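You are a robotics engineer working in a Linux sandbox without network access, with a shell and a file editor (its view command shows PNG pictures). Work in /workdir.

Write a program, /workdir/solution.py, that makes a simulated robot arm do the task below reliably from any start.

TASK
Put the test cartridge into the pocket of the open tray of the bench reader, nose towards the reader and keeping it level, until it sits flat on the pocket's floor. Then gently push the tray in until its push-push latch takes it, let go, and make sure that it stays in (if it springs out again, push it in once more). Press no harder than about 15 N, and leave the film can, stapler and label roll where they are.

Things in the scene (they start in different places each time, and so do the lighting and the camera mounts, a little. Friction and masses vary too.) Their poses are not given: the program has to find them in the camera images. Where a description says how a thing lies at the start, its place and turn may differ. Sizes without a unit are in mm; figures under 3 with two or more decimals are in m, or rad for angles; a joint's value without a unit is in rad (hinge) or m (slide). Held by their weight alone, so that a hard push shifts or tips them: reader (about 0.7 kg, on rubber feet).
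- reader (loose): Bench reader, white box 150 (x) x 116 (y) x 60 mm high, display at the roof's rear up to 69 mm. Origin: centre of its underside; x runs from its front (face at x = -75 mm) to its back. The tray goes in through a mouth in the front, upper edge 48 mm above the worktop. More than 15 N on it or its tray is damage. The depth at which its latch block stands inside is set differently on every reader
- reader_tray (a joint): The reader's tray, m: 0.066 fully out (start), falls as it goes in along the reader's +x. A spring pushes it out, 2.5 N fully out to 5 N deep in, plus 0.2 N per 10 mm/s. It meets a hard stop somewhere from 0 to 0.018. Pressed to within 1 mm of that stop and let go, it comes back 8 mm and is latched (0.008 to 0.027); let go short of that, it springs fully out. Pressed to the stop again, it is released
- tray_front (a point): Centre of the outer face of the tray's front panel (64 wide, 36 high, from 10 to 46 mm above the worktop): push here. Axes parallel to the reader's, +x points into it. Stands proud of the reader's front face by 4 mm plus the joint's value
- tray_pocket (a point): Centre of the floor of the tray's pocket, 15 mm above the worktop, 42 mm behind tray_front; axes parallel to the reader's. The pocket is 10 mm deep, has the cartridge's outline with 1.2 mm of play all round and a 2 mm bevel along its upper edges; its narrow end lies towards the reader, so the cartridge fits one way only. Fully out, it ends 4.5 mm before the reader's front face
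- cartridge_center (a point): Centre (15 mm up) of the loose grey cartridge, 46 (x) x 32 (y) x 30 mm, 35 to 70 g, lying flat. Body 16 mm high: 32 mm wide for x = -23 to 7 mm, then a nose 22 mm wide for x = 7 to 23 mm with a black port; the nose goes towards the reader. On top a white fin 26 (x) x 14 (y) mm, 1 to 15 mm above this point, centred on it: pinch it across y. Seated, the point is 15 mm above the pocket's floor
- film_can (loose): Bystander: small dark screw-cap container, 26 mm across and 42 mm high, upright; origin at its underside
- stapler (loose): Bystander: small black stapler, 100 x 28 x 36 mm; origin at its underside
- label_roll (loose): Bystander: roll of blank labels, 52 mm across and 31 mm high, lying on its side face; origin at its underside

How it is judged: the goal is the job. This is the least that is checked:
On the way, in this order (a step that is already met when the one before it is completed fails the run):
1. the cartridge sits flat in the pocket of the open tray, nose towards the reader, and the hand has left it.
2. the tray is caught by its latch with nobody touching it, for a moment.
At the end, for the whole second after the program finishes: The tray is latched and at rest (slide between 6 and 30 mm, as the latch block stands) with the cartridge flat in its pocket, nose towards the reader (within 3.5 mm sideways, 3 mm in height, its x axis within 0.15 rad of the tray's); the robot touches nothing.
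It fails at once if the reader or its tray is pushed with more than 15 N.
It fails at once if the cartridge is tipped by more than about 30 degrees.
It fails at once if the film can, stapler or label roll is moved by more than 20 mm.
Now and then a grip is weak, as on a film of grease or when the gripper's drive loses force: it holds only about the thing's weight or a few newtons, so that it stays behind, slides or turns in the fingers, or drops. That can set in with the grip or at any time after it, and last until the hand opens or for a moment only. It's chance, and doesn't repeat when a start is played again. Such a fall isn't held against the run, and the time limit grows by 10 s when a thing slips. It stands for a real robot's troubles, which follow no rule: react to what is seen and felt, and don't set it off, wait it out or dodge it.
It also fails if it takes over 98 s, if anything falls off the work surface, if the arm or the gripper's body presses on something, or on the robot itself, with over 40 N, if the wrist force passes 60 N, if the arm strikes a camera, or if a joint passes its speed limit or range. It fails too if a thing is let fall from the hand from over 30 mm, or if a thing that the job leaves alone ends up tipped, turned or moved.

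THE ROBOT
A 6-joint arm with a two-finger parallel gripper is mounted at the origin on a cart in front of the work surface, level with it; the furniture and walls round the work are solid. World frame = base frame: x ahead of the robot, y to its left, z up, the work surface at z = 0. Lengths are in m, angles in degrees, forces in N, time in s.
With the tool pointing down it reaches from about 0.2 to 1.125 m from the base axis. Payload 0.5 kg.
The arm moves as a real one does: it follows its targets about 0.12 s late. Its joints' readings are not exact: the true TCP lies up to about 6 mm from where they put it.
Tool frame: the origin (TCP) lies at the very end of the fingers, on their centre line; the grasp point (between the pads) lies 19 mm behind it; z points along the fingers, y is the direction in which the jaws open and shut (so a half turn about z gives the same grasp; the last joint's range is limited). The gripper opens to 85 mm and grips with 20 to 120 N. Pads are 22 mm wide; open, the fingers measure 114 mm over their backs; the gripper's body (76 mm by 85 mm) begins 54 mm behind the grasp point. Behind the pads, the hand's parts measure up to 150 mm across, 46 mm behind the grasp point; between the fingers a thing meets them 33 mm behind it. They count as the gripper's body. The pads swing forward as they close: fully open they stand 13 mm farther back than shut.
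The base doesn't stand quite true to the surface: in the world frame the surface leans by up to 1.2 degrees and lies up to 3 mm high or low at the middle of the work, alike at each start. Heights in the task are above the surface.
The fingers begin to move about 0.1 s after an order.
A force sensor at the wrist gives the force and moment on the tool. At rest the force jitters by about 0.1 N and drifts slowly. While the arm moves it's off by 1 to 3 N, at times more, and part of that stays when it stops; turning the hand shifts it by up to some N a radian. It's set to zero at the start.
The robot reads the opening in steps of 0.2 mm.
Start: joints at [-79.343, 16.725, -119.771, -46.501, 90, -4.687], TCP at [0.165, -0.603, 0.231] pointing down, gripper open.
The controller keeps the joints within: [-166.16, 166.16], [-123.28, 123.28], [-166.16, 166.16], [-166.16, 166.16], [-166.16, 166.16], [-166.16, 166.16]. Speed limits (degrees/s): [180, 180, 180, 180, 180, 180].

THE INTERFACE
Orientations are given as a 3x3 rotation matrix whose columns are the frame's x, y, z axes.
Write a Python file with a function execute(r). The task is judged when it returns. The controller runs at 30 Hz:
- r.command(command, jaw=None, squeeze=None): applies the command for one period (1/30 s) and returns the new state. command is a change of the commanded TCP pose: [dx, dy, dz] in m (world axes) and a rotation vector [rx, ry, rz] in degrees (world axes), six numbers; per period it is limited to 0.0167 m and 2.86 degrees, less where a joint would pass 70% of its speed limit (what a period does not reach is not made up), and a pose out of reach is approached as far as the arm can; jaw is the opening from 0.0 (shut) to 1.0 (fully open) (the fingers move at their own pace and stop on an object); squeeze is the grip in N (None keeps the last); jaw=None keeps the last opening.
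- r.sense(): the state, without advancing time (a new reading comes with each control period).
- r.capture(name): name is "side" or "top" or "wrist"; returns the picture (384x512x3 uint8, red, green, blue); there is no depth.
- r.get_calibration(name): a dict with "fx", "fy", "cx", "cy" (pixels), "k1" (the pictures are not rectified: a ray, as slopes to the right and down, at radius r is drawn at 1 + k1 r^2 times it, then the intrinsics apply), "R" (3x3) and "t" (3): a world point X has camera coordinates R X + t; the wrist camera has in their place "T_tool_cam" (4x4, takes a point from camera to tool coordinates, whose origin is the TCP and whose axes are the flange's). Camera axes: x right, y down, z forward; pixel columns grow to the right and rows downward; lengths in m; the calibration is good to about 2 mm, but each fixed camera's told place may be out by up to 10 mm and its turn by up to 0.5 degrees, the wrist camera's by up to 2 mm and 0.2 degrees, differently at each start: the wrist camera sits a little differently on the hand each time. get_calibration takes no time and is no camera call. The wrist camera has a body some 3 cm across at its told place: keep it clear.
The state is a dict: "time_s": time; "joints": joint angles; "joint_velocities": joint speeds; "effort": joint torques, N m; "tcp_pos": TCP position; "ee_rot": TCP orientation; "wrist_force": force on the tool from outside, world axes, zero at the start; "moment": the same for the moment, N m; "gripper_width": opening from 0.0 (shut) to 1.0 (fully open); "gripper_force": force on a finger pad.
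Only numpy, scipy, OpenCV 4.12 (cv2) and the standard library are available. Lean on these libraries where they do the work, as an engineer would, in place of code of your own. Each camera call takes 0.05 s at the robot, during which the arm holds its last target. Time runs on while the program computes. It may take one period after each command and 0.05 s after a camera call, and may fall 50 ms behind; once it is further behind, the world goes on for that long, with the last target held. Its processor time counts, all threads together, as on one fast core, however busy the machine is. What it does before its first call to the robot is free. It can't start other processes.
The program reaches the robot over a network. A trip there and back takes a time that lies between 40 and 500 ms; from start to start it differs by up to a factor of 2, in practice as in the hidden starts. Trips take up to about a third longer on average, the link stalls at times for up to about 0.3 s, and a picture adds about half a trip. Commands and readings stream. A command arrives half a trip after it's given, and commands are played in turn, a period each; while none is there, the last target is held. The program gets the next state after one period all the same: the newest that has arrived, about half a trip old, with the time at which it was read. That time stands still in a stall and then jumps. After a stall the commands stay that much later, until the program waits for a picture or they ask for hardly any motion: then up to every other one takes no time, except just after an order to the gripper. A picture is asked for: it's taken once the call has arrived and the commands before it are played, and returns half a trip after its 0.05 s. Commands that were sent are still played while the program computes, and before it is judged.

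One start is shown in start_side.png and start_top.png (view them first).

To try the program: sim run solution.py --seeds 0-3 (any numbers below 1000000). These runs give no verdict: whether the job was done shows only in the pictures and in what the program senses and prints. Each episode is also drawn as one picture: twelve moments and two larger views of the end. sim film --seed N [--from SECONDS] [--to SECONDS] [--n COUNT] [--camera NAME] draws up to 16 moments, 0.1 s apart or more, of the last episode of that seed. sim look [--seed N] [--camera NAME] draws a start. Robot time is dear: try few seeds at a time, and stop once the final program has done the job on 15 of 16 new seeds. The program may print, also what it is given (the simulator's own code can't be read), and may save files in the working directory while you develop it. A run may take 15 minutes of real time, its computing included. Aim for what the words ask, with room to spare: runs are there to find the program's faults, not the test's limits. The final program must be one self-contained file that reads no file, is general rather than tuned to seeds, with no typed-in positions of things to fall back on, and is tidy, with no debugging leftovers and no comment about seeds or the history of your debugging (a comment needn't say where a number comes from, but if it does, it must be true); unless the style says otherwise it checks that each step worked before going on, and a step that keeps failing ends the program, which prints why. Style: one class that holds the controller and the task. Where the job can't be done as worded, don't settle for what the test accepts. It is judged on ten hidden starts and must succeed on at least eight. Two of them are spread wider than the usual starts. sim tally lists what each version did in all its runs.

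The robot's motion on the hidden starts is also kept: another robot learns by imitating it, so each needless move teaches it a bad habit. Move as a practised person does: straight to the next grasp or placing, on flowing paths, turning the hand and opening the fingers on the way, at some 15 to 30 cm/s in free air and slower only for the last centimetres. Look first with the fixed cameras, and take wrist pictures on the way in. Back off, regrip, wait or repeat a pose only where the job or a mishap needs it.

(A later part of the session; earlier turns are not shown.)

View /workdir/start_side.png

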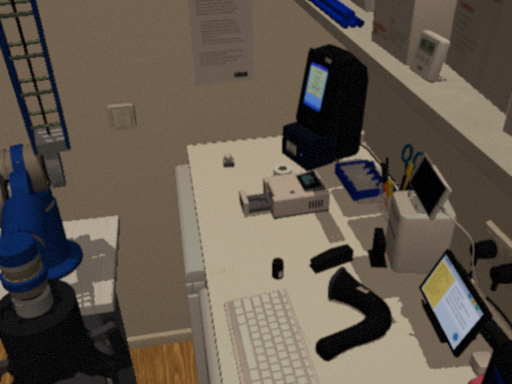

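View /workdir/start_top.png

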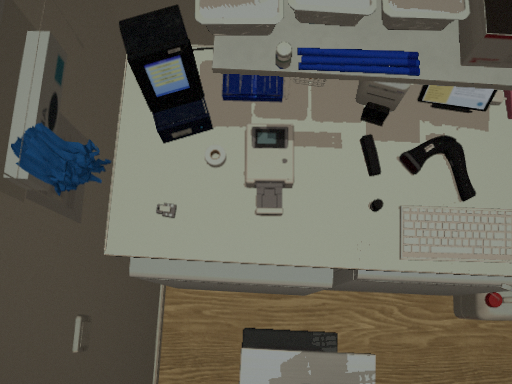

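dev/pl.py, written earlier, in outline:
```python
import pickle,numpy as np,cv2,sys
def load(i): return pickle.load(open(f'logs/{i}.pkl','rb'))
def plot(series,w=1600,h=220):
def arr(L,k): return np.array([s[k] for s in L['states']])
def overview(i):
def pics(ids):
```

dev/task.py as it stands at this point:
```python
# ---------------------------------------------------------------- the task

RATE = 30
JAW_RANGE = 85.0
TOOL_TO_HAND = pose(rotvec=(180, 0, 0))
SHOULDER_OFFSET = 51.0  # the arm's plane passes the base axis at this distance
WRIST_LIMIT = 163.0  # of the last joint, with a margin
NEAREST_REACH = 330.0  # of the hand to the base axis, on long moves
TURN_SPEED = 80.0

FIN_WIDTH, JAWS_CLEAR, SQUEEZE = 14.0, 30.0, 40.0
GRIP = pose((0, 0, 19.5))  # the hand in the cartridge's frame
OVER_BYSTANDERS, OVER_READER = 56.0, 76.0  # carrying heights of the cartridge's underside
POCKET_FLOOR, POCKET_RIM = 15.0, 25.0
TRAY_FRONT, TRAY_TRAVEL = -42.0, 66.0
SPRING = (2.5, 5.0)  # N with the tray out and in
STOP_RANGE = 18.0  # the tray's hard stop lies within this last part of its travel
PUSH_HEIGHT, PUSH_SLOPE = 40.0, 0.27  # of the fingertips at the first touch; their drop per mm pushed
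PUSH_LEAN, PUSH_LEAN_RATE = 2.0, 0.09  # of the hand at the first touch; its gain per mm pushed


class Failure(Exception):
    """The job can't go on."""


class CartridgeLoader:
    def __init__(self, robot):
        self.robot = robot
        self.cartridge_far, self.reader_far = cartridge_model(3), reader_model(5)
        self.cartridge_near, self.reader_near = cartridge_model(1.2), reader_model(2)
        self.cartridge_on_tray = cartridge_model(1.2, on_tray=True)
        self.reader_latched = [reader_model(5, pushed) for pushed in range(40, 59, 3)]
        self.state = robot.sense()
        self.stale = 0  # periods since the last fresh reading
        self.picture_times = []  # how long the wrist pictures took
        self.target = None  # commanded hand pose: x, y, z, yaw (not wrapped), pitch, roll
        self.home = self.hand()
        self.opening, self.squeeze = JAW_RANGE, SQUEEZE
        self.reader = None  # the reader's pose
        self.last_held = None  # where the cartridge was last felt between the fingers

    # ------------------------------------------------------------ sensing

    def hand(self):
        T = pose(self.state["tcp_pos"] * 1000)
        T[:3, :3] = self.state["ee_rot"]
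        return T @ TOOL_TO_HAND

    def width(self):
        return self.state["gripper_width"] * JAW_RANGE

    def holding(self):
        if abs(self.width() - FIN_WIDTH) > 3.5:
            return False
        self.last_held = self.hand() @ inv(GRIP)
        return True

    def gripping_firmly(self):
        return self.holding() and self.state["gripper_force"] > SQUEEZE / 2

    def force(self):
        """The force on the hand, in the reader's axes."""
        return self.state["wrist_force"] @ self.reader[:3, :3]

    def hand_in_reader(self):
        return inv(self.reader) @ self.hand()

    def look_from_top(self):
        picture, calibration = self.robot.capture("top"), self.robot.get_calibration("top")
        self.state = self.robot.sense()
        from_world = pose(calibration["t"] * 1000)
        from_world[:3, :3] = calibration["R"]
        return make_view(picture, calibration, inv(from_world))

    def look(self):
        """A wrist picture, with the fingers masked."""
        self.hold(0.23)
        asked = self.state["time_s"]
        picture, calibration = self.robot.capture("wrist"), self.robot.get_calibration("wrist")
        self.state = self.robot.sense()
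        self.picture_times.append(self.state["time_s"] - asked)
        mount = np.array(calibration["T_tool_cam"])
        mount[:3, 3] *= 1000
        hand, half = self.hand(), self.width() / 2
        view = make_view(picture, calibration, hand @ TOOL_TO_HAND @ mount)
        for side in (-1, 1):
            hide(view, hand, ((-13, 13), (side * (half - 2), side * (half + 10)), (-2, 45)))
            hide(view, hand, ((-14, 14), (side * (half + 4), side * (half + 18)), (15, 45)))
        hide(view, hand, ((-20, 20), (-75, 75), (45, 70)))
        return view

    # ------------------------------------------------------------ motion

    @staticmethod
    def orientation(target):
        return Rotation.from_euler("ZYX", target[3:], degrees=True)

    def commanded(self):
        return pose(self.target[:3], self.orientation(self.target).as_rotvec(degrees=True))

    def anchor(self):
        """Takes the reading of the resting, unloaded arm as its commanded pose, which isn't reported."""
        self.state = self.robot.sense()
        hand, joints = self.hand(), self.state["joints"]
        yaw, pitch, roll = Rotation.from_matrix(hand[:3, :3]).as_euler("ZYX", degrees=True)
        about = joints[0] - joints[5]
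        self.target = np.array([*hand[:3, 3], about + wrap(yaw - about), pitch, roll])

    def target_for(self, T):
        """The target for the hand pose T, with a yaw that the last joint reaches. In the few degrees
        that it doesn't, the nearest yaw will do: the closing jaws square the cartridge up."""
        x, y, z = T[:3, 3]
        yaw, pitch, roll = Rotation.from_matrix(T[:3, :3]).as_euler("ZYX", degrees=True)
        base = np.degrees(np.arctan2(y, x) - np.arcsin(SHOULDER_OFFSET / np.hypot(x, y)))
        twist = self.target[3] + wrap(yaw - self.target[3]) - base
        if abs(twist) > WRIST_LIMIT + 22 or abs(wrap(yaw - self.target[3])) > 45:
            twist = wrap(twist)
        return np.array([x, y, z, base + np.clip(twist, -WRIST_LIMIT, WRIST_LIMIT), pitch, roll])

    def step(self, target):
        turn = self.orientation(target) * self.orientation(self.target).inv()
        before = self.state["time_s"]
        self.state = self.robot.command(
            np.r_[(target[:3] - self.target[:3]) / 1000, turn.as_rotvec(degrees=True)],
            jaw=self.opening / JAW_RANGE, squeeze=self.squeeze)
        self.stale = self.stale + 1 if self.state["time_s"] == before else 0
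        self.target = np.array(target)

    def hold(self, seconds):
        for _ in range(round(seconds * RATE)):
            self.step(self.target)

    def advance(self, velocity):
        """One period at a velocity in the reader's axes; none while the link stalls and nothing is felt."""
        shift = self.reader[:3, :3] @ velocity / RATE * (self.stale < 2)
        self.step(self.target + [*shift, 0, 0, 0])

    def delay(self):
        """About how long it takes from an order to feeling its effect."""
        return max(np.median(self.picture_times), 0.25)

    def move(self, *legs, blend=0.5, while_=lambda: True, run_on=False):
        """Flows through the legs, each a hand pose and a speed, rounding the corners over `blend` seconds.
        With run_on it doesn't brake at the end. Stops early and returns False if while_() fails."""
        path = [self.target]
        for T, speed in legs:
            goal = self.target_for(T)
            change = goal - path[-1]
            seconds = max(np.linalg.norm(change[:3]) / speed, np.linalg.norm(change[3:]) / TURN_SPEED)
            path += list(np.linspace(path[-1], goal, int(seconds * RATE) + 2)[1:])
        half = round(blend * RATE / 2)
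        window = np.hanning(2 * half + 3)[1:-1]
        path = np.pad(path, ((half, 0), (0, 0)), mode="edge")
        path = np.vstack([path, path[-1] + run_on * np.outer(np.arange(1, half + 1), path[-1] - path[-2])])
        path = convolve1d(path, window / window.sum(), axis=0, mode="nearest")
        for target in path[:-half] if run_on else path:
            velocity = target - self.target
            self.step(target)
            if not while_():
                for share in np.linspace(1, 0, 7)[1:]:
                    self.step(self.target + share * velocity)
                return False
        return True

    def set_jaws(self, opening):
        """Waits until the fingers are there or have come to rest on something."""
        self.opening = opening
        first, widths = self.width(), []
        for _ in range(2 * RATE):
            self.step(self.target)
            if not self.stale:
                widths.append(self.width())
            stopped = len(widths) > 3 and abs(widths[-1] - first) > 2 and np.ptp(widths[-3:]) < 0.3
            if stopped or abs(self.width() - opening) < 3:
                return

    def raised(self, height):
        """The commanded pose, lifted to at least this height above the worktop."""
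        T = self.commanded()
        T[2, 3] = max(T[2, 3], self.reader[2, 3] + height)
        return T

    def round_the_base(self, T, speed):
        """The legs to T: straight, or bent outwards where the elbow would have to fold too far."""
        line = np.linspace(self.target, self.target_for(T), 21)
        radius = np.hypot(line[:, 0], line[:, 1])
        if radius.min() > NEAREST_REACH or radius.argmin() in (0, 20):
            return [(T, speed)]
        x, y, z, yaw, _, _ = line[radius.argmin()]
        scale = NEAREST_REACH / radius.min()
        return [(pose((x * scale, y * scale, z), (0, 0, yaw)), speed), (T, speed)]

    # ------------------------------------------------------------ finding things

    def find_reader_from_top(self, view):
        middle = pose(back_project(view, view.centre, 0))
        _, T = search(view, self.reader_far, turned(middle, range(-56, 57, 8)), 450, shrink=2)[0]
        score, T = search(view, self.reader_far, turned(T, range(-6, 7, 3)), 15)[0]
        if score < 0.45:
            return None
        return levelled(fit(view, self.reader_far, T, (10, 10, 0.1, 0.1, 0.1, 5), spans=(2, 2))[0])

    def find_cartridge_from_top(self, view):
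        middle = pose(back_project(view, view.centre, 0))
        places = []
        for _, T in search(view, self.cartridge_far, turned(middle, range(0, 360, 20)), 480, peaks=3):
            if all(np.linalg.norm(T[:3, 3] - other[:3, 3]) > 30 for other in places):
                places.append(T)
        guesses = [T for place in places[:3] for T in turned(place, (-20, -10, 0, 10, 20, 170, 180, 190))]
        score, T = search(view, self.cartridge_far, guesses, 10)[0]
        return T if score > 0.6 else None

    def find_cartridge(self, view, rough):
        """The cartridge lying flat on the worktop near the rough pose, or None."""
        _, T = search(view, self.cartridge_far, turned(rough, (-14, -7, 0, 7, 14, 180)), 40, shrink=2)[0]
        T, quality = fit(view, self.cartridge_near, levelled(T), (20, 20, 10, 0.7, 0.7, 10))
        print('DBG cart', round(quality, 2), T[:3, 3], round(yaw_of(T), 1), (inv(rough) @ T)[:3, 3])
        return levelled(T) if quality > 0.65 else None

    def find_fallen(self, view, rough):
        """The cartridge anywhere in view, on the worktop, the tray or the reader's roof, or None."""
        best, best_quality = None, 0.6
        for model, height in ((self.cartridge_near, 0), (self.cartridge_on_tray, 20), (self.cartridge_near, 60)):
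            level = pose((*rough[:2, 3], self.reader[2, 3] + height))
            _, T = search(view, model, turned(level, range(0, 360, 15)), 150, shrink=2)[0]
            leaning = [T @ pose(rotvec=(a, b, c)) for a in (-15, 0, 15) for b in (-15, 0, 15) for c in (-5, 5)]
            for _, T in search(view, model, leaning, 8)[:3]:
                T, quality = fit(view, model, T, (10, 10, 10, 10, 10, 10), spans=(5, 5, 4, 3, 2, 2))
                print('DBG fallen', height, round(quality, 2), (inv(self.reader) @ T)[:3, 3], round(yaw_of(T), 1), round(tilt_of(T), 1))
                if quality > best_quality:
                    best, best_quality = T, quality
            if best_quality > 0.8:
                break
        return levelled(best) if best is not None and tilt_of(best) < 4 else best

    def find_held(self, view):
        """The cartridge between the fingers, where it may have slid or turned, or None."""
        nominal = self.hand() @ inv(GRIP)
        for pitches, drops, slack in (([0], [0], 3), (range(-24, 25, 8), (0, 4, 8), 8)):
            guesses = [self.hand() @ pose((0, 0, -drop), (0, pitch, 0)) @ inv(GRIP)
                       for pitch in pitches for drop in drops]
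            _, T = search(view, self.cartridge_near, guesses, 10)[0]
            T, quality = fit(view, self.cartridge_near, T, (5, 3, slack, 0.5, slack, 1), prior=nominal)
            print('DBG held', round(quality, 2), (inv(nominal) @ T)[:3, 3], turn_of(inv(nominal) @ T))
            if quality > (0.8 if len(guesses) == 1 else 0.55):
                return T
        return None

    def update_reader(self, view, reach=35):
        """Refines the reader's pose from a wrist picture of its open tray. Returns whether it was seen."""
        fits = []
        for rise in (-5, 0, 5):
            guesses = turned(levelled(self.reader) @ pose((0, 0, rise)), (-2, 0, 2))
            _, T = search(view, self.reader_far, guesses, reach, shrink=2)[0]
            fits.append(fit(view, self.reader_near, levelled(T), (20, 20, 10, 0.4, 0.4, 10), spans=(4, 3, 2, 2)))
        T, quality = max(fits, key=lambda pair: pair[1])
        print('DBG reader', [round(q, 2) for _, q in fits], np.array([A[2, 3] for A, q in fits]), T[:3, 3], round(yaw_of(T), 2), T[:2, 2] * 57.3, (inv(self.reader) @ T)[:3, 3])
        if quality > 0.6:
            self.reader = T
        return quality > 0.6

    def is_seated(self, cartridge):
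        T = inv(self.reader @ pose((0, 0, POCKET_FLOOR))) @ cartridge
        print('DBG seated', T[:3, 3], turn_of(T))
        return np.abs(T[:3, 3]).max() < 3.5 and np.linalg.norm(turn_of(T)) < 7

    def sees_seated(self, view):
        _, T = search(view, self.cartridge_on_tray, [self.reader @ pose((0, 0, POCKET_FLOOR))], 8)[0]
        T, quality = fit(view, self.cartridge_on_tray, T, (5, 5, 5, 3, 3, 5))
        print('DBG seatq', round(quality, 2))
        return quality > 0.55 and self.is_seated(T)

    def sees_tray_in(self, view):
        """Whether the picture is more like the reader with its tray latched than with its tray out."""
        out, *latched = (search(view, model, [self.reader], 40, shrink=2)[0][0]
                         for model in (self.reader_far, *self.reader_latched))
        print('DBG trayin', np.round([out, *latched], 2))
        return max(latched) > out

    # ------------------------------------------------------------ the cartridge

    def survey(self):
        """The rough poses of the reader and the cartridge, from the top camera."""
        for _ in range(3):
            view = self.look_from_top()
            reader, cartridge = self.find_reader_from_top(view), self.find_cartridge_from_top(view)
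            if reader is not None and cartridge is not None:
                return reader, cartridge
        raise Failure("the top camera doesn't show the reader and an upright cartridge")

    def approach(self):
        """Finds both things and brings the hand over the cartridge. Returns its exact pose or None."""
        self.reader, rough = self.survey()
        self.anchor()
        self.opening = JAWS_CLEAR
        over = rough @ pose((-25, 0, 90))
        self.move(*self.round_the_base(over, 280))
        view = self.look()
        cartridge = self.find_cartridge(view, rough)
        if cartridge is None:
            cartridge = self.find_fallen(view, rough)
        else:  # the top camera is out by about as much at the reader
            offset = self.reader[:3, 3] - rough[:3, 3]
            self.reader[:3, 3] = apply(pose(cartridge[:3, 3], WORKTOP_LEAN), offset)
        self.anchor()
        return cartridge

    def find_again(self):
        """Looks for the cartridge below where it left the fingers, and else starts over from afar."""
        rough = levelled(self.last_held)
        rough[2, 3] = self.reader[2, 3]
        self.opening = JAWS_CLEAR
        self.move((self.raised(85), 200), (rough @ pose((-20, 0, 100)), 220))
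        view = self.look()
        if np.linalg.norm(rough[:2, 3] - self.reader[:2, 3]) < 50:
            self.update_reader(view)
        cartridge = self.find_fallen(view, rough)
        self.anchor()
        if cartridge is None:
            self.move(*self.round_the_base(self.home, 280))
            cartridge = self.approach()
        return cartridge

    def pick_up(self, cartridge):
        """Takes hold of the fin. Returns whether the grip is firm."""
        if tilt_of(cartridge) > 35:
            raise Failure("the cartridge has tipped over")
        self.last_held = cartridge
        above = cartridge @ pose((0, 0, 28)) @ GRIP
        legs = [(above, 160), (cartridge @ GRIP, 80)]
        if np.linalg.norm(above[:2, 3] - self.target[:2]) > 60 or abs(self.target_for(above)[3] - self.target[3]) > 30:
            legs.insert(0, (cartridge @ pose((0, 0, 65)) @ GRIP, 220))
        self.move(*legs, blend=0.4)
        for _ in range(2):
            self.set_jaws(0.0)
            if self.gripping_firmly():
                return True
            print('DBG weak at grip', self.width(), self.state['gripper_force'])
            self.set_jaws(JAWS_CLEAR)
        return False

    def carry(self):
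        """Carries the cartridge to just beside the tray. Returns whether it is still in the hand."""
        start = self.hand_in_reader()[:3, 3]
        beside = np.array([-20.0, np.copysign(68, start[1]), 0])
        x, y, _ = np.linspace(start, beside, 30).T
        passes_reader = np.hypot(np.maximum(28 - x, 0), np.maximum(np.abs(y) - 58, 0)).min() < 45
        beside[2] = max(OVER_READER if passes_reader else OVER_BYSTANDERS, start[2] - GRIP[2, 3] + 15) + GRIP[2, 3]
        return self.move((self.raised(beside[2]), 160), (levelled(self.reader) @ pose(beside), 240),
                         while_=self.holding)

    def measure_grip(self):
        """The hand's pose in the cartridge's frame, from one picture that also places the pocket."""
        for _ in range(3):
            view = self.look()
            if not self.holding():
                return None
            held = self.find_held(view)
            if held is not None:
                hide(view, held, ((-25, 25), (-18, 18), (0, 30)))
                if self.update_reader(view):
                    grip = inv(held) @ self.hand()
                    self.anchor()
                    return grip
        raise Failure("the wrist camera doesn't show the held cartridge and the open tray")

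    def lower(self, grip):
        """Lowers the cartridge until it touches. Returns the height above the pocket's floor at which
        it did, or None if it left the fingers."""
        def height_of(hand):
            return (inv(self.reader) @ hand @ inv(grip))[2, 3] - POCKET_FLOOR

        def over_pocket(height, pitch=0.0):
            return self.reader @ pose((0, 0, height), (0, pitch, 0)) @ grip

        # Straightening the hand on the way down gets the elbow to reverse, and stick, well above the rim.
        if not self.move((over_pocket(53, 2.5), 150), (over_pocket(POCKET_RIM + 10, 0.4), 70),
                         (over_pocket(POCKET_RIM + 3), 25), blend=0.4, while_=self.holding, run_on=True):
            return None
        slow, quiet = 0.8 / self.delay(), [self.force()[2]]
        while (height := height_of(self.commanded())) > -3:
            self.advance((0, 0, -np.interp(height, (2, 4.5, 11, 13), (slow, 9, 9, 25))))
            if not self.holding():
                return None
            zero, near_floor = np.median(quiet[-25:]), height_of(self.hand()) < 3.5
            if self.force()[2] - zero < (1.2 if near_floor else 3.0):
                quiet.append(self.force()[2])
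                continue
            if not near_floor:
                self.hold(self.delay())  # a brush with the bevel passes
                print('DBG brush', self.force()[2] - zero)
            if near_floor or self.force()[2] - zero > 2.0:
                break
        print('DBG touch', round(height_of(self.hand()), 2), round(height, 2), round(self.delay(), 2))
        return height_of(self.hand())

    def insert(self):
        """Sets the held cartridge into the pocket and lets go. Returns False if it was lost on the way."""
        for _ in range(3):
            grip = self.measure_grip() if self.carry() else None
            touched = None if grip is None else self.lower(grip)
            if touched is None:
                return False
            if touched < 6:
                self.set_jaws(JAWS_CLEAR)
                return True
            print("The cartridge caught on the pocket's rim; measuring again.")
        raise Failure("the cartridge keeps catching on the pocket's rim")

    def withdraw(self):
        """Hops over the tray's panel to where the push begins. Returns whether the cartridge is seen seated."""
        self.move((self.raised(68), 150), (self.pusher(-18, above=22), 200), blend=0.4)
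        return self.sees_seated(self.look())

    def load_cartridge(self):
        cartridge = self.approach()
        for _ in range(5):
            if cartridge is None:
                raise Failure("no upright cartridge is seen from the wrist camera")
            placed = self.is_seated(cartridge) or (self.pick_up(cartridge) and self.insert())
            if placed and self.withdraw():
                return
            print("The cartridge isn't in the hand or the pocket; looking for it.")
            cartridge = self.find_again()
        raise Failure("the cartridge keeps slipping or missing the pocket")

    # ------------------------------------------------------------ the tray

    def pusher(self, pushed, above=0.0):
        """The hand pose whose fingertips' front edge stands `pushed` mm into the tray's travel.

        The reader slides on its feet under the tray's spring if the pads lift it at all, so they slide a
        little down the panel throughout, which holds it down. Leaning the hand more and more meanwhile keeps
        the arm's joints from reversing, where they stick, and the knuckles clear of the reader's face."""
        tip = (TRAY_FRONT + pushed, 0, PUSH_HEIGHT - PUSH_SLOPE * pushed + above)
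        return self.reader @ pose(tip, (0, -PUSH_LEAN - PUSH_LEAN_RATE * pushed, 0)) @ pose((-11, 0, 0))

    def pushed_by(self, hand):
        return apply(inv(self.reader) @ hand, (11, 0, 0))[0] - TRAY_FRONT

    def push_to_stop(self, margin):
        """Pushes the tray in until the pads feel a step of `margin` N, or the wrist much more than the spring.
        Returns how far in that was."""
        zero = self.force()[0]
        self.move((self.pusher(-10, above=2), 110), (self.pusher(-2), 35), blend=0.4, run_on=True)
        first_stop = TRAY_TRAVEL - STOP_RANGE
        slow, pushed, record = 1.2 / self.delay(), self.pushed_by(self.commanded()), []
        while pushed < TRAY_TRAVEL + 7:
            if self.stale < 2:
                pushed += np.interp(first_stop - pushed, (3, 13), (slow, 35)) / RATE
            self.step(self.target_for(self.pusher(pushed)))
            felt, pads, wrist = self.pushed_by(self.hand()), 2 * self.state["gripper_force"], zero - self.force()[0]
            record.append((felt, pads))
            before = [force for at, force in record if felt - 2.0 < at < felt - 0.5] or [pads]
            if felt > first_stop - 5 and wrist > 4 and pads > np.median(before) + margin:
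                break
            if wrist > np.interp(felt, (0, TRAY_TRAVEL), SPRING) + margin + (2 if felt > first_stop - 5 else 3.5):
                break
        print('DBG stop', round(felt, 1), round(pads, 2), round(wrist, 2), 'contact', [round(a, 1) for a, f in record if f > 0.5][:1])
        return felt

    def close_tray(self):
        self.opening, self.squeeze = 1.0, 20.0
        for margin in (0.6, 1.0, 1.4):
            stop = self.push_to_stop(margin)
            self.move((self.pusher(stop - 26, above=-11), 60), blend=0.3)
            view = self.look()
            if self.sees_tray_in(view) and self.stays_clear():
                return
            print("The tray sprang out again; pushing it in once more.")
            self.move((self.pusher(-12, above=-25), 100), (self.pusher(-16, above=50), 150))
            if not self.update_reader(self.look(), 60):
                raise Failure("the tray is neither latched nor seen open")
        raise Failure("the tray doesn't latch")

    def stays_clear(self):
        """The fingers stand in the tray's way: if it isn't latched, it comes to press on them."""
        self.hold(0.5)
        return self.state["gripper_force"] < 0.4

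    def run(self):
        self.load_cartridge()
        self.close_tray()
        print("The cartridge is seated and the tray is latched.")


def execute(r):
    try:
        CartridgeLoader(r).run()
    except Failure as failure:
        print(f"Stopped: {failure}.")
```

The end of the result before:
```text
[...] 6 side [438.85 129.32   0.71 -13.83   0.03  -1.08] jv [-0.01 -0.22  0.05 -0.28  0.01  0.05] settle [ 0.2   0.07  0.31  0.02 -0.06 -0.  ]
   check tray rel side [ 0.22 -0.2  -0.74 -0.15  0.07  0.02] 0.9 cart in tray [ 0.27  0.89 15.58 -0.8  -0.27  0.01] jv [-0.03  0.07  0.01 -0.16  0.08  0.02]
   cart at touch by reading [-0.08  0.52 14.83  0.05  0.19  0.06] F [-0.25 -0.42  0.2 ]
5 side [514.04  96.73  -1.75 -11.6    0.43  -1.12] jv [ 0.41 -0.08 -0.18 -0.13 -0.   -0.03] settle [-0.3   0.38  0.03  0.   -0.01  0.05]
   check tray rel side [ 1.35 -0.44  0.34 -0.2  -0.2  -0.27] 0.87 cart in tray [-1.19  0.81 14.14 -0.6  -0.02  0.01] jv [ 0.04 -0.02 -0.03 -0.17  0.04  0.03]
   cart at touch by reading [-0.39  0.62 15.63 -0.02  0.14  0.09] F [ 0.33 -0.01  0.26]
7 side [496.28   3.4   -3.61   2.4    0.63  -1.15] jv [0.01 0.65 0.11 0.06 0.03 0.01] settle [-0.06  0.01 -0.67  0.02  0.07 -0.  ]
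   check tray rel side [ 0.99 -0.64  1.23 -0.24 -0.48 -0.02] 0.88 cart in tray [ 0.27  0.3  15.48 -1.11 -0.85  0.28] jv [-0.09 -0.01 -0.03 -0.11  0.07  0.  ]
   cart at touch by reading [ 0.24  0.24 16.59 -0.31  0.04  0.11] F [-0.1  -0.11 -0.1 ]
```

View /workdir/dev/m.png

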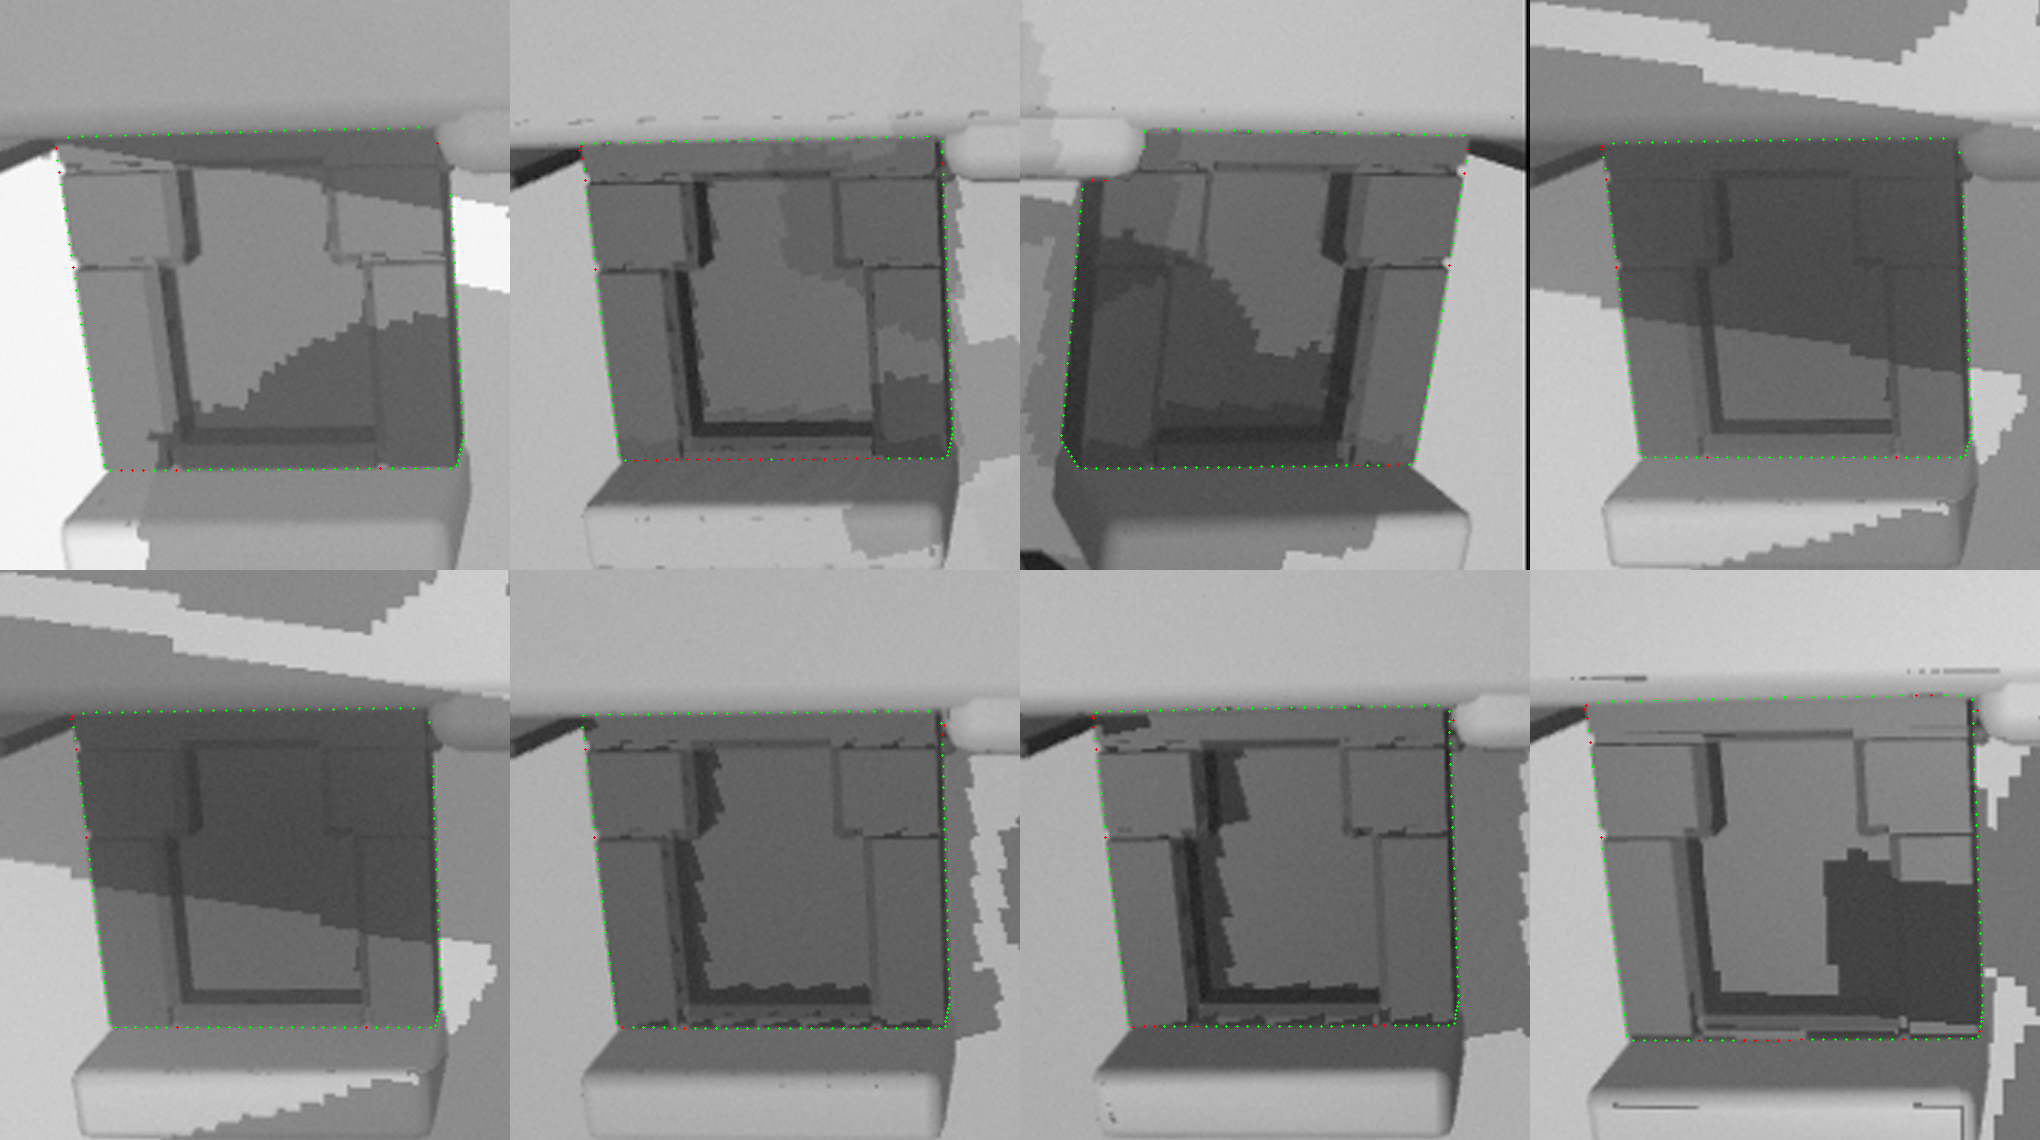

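```bash
cd /workdir/dev; cat > t8.py <<'E'
from pl import *
import sys
out=[]
for i in map(int,sys.argv[1:]):
    L=load(i); w=arr(L,'gripper_width')*85; k=np.flatnonzero(w>20)[-1]; g=2*arr(L,'gripper_force')[k:]; R=arr(L,'ee_rot')[k:]; p=arr(L,'tcp_pos')[k:]*1e3+11*R[:,:,0]
    d=R[0,:,0]*[1,1,0]; x=p@d; e=x.argmax(); x-=x[np.flatnonzero(g>.5)[0]]; s=np.flatnonzero(x>x[e]-14)[0]
    out.append(plot([(str(i),x[s:e],np.minimum(g[s:e],6.5))],w=800,h=200))
out+=[out[0]*0]*(len(out)%2)
cv2.imwrite('m.png',np.vstack([np.hstack(out[i:i+2]) for i in range(0,len(out),2)]))
E
python3 t8.py 5 6 7 8 9 10 11 12
```

View /workdir/dev/m.png

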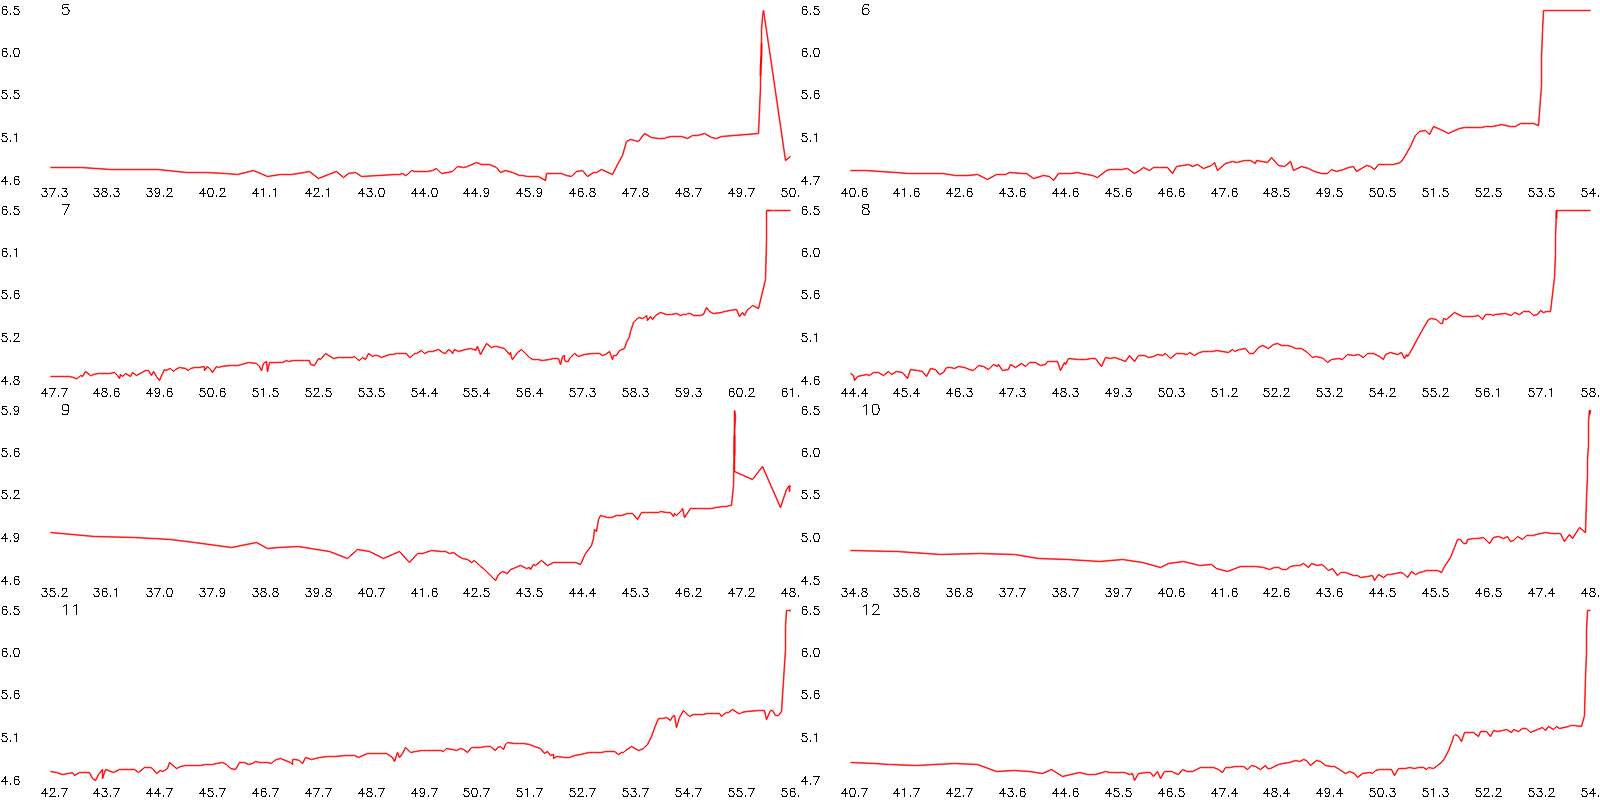

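```bash
cd /workdir/dev; python3 - <<'E'
s=open('task.py').read()
def rep(a,b):
    global s
    assert s.count(a)==1,a
    s=s.replace(a,b)
def between(a,b,new):
    global s
    i=s.index(a); j=s.index(b,i); s=s[:i]+new+s[j:]
rep('''    def look(self):
        """A wrist picture, with the fingers masked."""
        self.hold(0.23)''','''    def look(self, settle=0.23):
        """A wrist picture, with the fingers masked."""
        self.hold(settle)''')
rep('''            view = self.look()
            if not self.holding():''','''            view = self.look(settle=0.47)
            if not self.holding():''')
rep("def over_pocket(height, pitch=0.0):\n            return self.reader @ pose((0, 0, height)","def over_pocket(height, pitch=0.0, short=0.0):\n            return self.reader @ pose((-short, 0, height)")
rep("over_pocket(53, 2.5)","over_pocket(53, 2.5, short=2.5)")
rep("quality > 0.55 and self.is_seated(T)","quality > 0.5 and self.is_seated(T)")
rep("np.abs(T[:3, 3]).max() < 3.5","np.abs(T[:3, 3]).max() < 4")
rep('''        self.reader, rough = self.survey()
''','''        self.reader, rough = self.survey()
        self.last_held = rough
''')
rep("self.last_held = None  # where the cartridge was last felt between the fingers","self.last_held = None  # where the cartridge was last seen or felt")
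s=s.replace('last_held','last_known')
between('    def withdraw','    # ------------------------------------------------------------ the tray','''    def withdraw(self):
        """Hops over the tray's panel to where the push begins."""
        self.move((self.raised(68), 150), (self.pusher(-18, above=22), 200), blend=0.4)

    def load_cartridge(self):
        cartridge = self.approach()
        for _ in range(5):
            if cartridge is not None and self.pick_up(cartridge) and self.insert():
                self.withdraw()
                if self.sees_seated(self.look()):
                    return
            print("The cartridge is neither in the hand nor seen in the pocket; looking for it.")
            cartridge = self.find_again()
            if cartridge is not None and self.is_seated(cartridge):
                return self.withdraw()
        raise Failure("the cartridge keeps slipping or missing the pocket")

''')
between('    def push_to_stop','    def close_tray','''    def push_to_stop(self, margin):
        """Pushes the tray in until the pads feel a step of `margin` N, or the wrist much more than the spring.
        The latch's pawl makes a smaller step just before the stop: from there on the push is slowest.
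        Returns how far in the stop was."""
        zero = self.force()[0]
        self.move((self.pusher(-10, above=2), 110), (self.pusher(-2), 35), blend=0.4, run_on=True)
        first_stop = TRAY_TRAVEL - STOP_RANGE
        overrun, pushed, record = 1.6, self.pushed_by(self.commanded()), []
        while pushed < TRAY_TRAVEL + 7:
            if self.stale < 2:
                pushed += np.interp(first_stop - pushed, (3, 13), (overrun / self.delay(), 35)) / RATE
            self.step(self.target_for(self.pusher(pushed)))
            felt, pads, wrist = self.pushed_by(self.hand()), 2 * self.state["gripper_force"], zero - self.force()[0]
            record.append((felt, pads))
            deep = felt > first_stop - 5
            step = pads - np.median([force for at, force in record if felt - 1.8 < at < felt - 0.5] or [pads])
            if deep and step > 0.25:
                overrun = 0.8
            spring = np.interp(felt, (0, TRAY_TRAVEL), SPRING)
            if (deep and step > margin and pads > spring) or wrist > spring + margin + (2 if deep else 3.5):
                break
        print('DBG stop', round(felt, 1), round(pads, 2), round(wrist, 2), overrun, 'contact', np.array([a for a, f in record if f > 0.5][:1]))
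        return felt

''')
open('task.py','w').write(s)
E
cat > inj.py <<'E'

import os as _os
def _inject(kind):
    L=CartridgeLoader; step=L.step; st=dict(n=0,left=0,done=False)
    def mystep(self,t):
        if self.reader is not None and not st['done'] and self.opening==0 and self.state['gripper_force']>20:
            h=apply(inv(self.reader),t[:3])
            if kind=='carry': go=h[2]>70 and abs(h[1])<110
            if kind=='edge': go=h[2]>60 and abs(h[1])<18
            if kind=='pocket': go=h[2]<52 and abs(h[1])<5 and abs(h[0])<6
            if go: st.update(done=True,left=5); print('INJECT',kind,h)
        o=self.opening
        if st['left']: st['left']-=1; self.opening=19.
        step(self,t); self.opening=o
    if kind in('carry','edge','pocket'): L.step=mystep
    if kind=='spring':
        p=L.push_to_stop
        def myp(self,m):
            global TRAY_TRAVEL
            if not st['done']:
                st['done']=True; TRAY_TRAVEL=36.
            r=p(self,m); TRAY_TRAVEL=66.; return r
        L.push_to_stop=myp
    if kind=='rim':
        lo=L.lower
        def mylo(self,g):
            if not st['done']: st['done']=True; g=pose((0,5,0))@g
            return lo(self,g)
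        L.lower=mylo
E
for k in carry edge pocket spring rim; do (cat head.py task.py inj.py; echo "_inject('$k')"; cat wrap.py) > inj_$k.py; done; cd ..
sim run dev/inj_carry.py --seeds 5; sim run dev/inj_pocket.py --seeds 6; sim run dev/inj_spring.py --seeds 7;  sim run dev/inj_rim.py --seeds 8; sim run dev/inj_edge.py --seeds 9
```

```text
seed 5: ran (31.25 s, 0.61 s of it while the program computed)
  peaks (forces smoothed over 0.04 s; joint_speed as a share of its limit): {'wrist_N': 10.32, 'joint_speed': 0.37}
  printed:
    DBG cart 0.84 [538.1  390.87   3.1 ] 157.0 [ 0.73 -0.27  3.1 ]
    INJECT carry [-20.54 106.63  74.75]
    The cartridge is neither in the hand nor seen in the pocket; looking for it.
    DBG fallen 0 0.9 [-15.89  80.62   0.2 ] 36.4 0.6
    DBG fallen 0 0.9 [-15.9   80.62   0.2 ] 36.4 0.6
    DBG fallen 0 0.9 [-15.9   80.61   0.19] 36.4 0.5
    DBG seated [-15.89  80.62 -14.8 ] [-0.    0.   43.63]
    DBG held 0.9 [-0.16 -0.9  -0.1 ] [-0.23 -0.41 -0.1 ]
    DBG reader [0.55, 0.6, 0.87] [-3.58 -3.49 -3.21] [523.77  52.33  -3.21] -6.44 [ 0.35 -1.32] [ 4.97 -4.33 -1.04]
    DBG touch 0.29 -0.45 0.47
    DBG seatq 0.69
    DBG seated [ 1.21 -0.27  0.55] [-1.56 -1.13 -0.14]
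    DBG stop 49.4 5.81 6.22 0.8 contact [-1.05]
    DBG trayin [0.17 0.29 0.36 0.4  0.43 0.47 0.44 0.56]
    The cartridge is seated and the tray is latched.
    log 13
seed 5 drawn, picture: /workdir/pics/film_25_5.png
1 run
seed 6: ran (28.76 s, 0.89 s of it while the program computed)
  peaks (forces smoothed over 0.04 s; joint_speed as a share of its limit): {'wrist_N': 10.87, 'joint_speed': 0.39}
  printed:
    DBG cart 0.83 [540.17 264.69   2.72] -45.8 [ 2.7  -1.02  2.72]
    DBG held 0.9 [-0.88 -0.91  1.05] [0.08 0.44 0.03]
    DBG reader [0.69, 0.69, 0.69] [-1.6  -1.57 -1.56] [490.96  18.13  -1.6 ] -3.61 [ 0.19 -1.15] [-2.34  1.42 -0.62]
    INJECT pocket [ 0.8   0.94 51.31]
    The cartridge is neither in the hand nor seen in the pocket; looking for it.
    DBG reader [0.9, 0.9, 0.9] [-1.93 -1.92 -1.91] [490.32  18.5   -1.93] -3.75 [ 0.34 -1.32] [-0.66  0.33 -0.33]
    DBG fallen 0 0.15 [62.13 42.14 -0.43] -84.3 24.9
    DBG fallen 0 0.16 [63.32 46.69 -0.63] -93.8 19.3
    DBG fallen 0 0.17 [61.9  42.35 -1.37] -99.4 20.6
    DBG fallen 20 0.67 [-1.37 -0.17 15.15] -2.9 1.5
    DBG fallen 20 0.67 [-1.38 -0.16 15.14] -2.9 1.5
    DBG fallen 20 0.54 [-8.75 -1.57  8.14] -4.2 21.3
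    DBG fallen 60 0.31 [ 7.09 -0.31 60.75] -3.2 16.6
    DBG fallen 60 0.39 [ 6.59  3.56 56.84] -3.7 6.7
    DBG fallen 60 0.39 [12.92  1.59 52.96] -3.1 5.5
    DBG seated [-1.37 -0.17  0.15] [-0.41 -0.17  0.88]
    DBG stop 63.6 6.15 6.85 0.8 contact [0.62]
    DBG trayin [0.24 0.36 0.37 0.36 0.56 0.47 0.59 0.61]
    The cartridge is seated and the tray is latched.
    log 14
seed 6 drawn, picture: /workdir/pics/film_26_6.png
1 run
seed 7: ran (43.11 s, 0.52 s of it while the program computed)
  peaks (forces smoothed over 0.04 s; joint_speed as a share of its limit): {'wrist_N': 7.28, 'joint_speed': 0.34}
  printed:
    DBG cart 0.84 [ 537.29 -128.41   -5.65] -119.5 [ 3.56 -0.67 -5.65]
    DBG held 0.97 [0.77 0.32 1.18] [ 0.07 -0.37  0.12]
    DBG reader [0.86, 0.83, 0.86] [-0.16 -0.12 -0.15] [498.21 149.23  -0.16] -7.56 [ 0.45 -1.05] [-0.82  0.87  0.99]
    DBG touch 1.0 0.15 0.4
    DBG seatq 0.73
    DBG seated [ 1.02  0.19 -0.25] [-1.05 -0.26 -0.25]
    DBG stop 41.6 4.42 4.9 1.6 contact [1.29]
    DBG trayin [0.28 0.31 0.26 0.31 0.29 0.33 0.36 0.4 ]
    The tray sprang out again; pushing it in once more.
    DBG reader [0.66, 0.66, 0.66] [0.27 0.28 0.31] [496.87 150.87   0.31] -8.2 [ 0.14 -0.68] [-1.55  1.45  0.43]
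    DBG stop 72.4 4.65 4.89 0.8 contact [17.83]
    DBG trayin [0.12 0.21 0.18 0.18 0.17 0.15 0.14 0.  ]
    The tray sprang out again; pushing it in once more.
    DBG reader [0.12, 0.13, 0.11] [-2.78 -0.93  8.59] [456.79 146.76  -0.93] -10.05 [ 0.19 -0.91] [-39.08  -9.8   -1.29]
    Stopped: the tray is neither latched nor seen open.
    log 15
seed 7 drawn, picture: /workdir/pics/film_27_7.png
1 run
seed 8: ran (38.76 s, 0.53 s of it while the program computed)
  peaks (forces smoothed over 0.04 s; joint_speed as a share of its limit): {'wrist_N': 19.86, 'joint_speed': 0.3}
  printed:
    DBG cart 0.84 [485.35 325.13   3.45] -22.5 [-1.02  0.91  3.45]
    DBG held 0.9 [-0.29  0.37  1.26] [ 0.03 -0.05 -0.09]
    DBG reader [0.85, 0.86, 0.86] [-1.7 -1.7 -1.7] [539.74  53.78  -1.7 ] 7.94 [ 0.51 -1.12] [ 0.38  0.6  -0.7 ]
    DBG brush 17.89663633764694
    DBG touch 9.24 5.38 0.52
    The cartridge caught on the pocket's rim; measuring again.
    DBG held 0.9 [-0.35  0.36  1.17] [ 0.02  0.05 -0.15]
    DBG reader [0.85, 0.85, 0.85] [-1.79 -1.78 -1.78] [539.72  53.68  -1.79] 7.92 [ 0.65 -0.96] [-0.03 -0.1  -0.08]
    DBG touch 0.43 -0.23 0.52
    DBG seatq 0.67
    DBG seated [ 1.27 -1.41  0.72] [-1.55 -1.66 -0.08]
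    DBG stop 71.6 4.45 4.55 1.6 contact [0.86]
    DBG trayin [0.12 0.21 0.19 0.23 0.15 0.14 0.13 0.  ]
    The tray sprang out again; pushing it in once more.
    DBG reader [0.3, 0.15, 0.24] [12.9  -1.58 11.24] [508.43  53.59  12.9 ] 8.15 [ 0.27 -0.93] [-31.14   4.49  14.32]
    Stopped: the tray is neither latched nor seen open.
    log 16
seed 8 drawn, picture: /workdir/pics/film_28_8.png
1 run
seed 9: ran (22.57 s, 1.05 s of it while the program computed)
  peaks (forces smoothed over 0.04 s; joint_speed as a share of its limit): {'wrist_N': 3.51, 'joint_speed': 0.4}
  printed:
    DBG cart 0.79 [469.28 347.53   5.38] 24.4 [-12.69  -4.69   5.38]
    The cartridge is neither in the hand nor seen in the pocket; looking for it.
    DBG fallen 0 0.81 [ 54.09 180.26  -0.48] -25.3 1.7
    DBG fallen 0 0.63 [ 54.85 180.98  -0.45] -25.8 12.6
    DBG fallen 0 0.81 [ 54.09 180.27  -0.48] -25.3 1.7
    DBG seated [ 54.09 180.26 -15.48] [  0.     0.   -32.77]
    The cartridge is neither in the hand nor seen in the pocket; looking for it.
    DBG fallen 0 0.76 [ 51.86 179.77   0.31] -25.3 1.2
    DBG fallen 0 0.63 [ 53.42 178.59   3.07] -24.7 11.8
    DBG fallen 0 0.77 [ 51.86 179.78   0.29] -25.3 1.2
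    DBG fallen 20 0.0 [-24.97 224.9   16.36] 11.9 21.2
    DBG fallen 60 0.26 [ 59.66 175.96  57.47] -24.3 4.1
    DBG fallen 60 0.29 [ 59.21 174.87  52.41] -22.1 6.4
    DBG fallen 60 0.22 [ 62.35 180.11  58.12] -25.7 14.9
    DBG seated [ 51.86 179.78 -14.71] [  0.    -0.   -32.75]
    DBG held 0.88 [-0.31 -1.01 -0.54] [ 0.06 -0.03 -0.03]
    DBG reader [0.56, 0.56, 0.42] [0.36 0.4  7.76] [454.91 147.25   0.4 ] 7.71 [ 0.29 -1.02] [ 2.16  1.12 -1.89]
    DBG held 0.89 [-0.3  -1.01 -0.58] [ 0.06 -0.11 -0.04]
    DBG reader [0.57, 0.57, 0.43] [0.46 0.47 8.18] [458.03 147.73   0.46] 7.9 [ 0.15 -0.97] [ 5.32  1.19 -1.82]
    DBG held 0.88 [-0.32 -1.03 -0.6 ] [ 0.09 -0.09  0.05]
    DBG reader [0.57, 0.57, 0.43] [0.42 0.41 8.15] [458.02 147.71   0.42] 7.91 [ 0.14 -0.99] [ 5.3   1.17 -1.86]
    Stopped: the wrist camera doesn't show the held cartridge and the open tray.
    log 17
seed 9 drawn, picture: /workdir/pics/film_29_9.png
1 run
```

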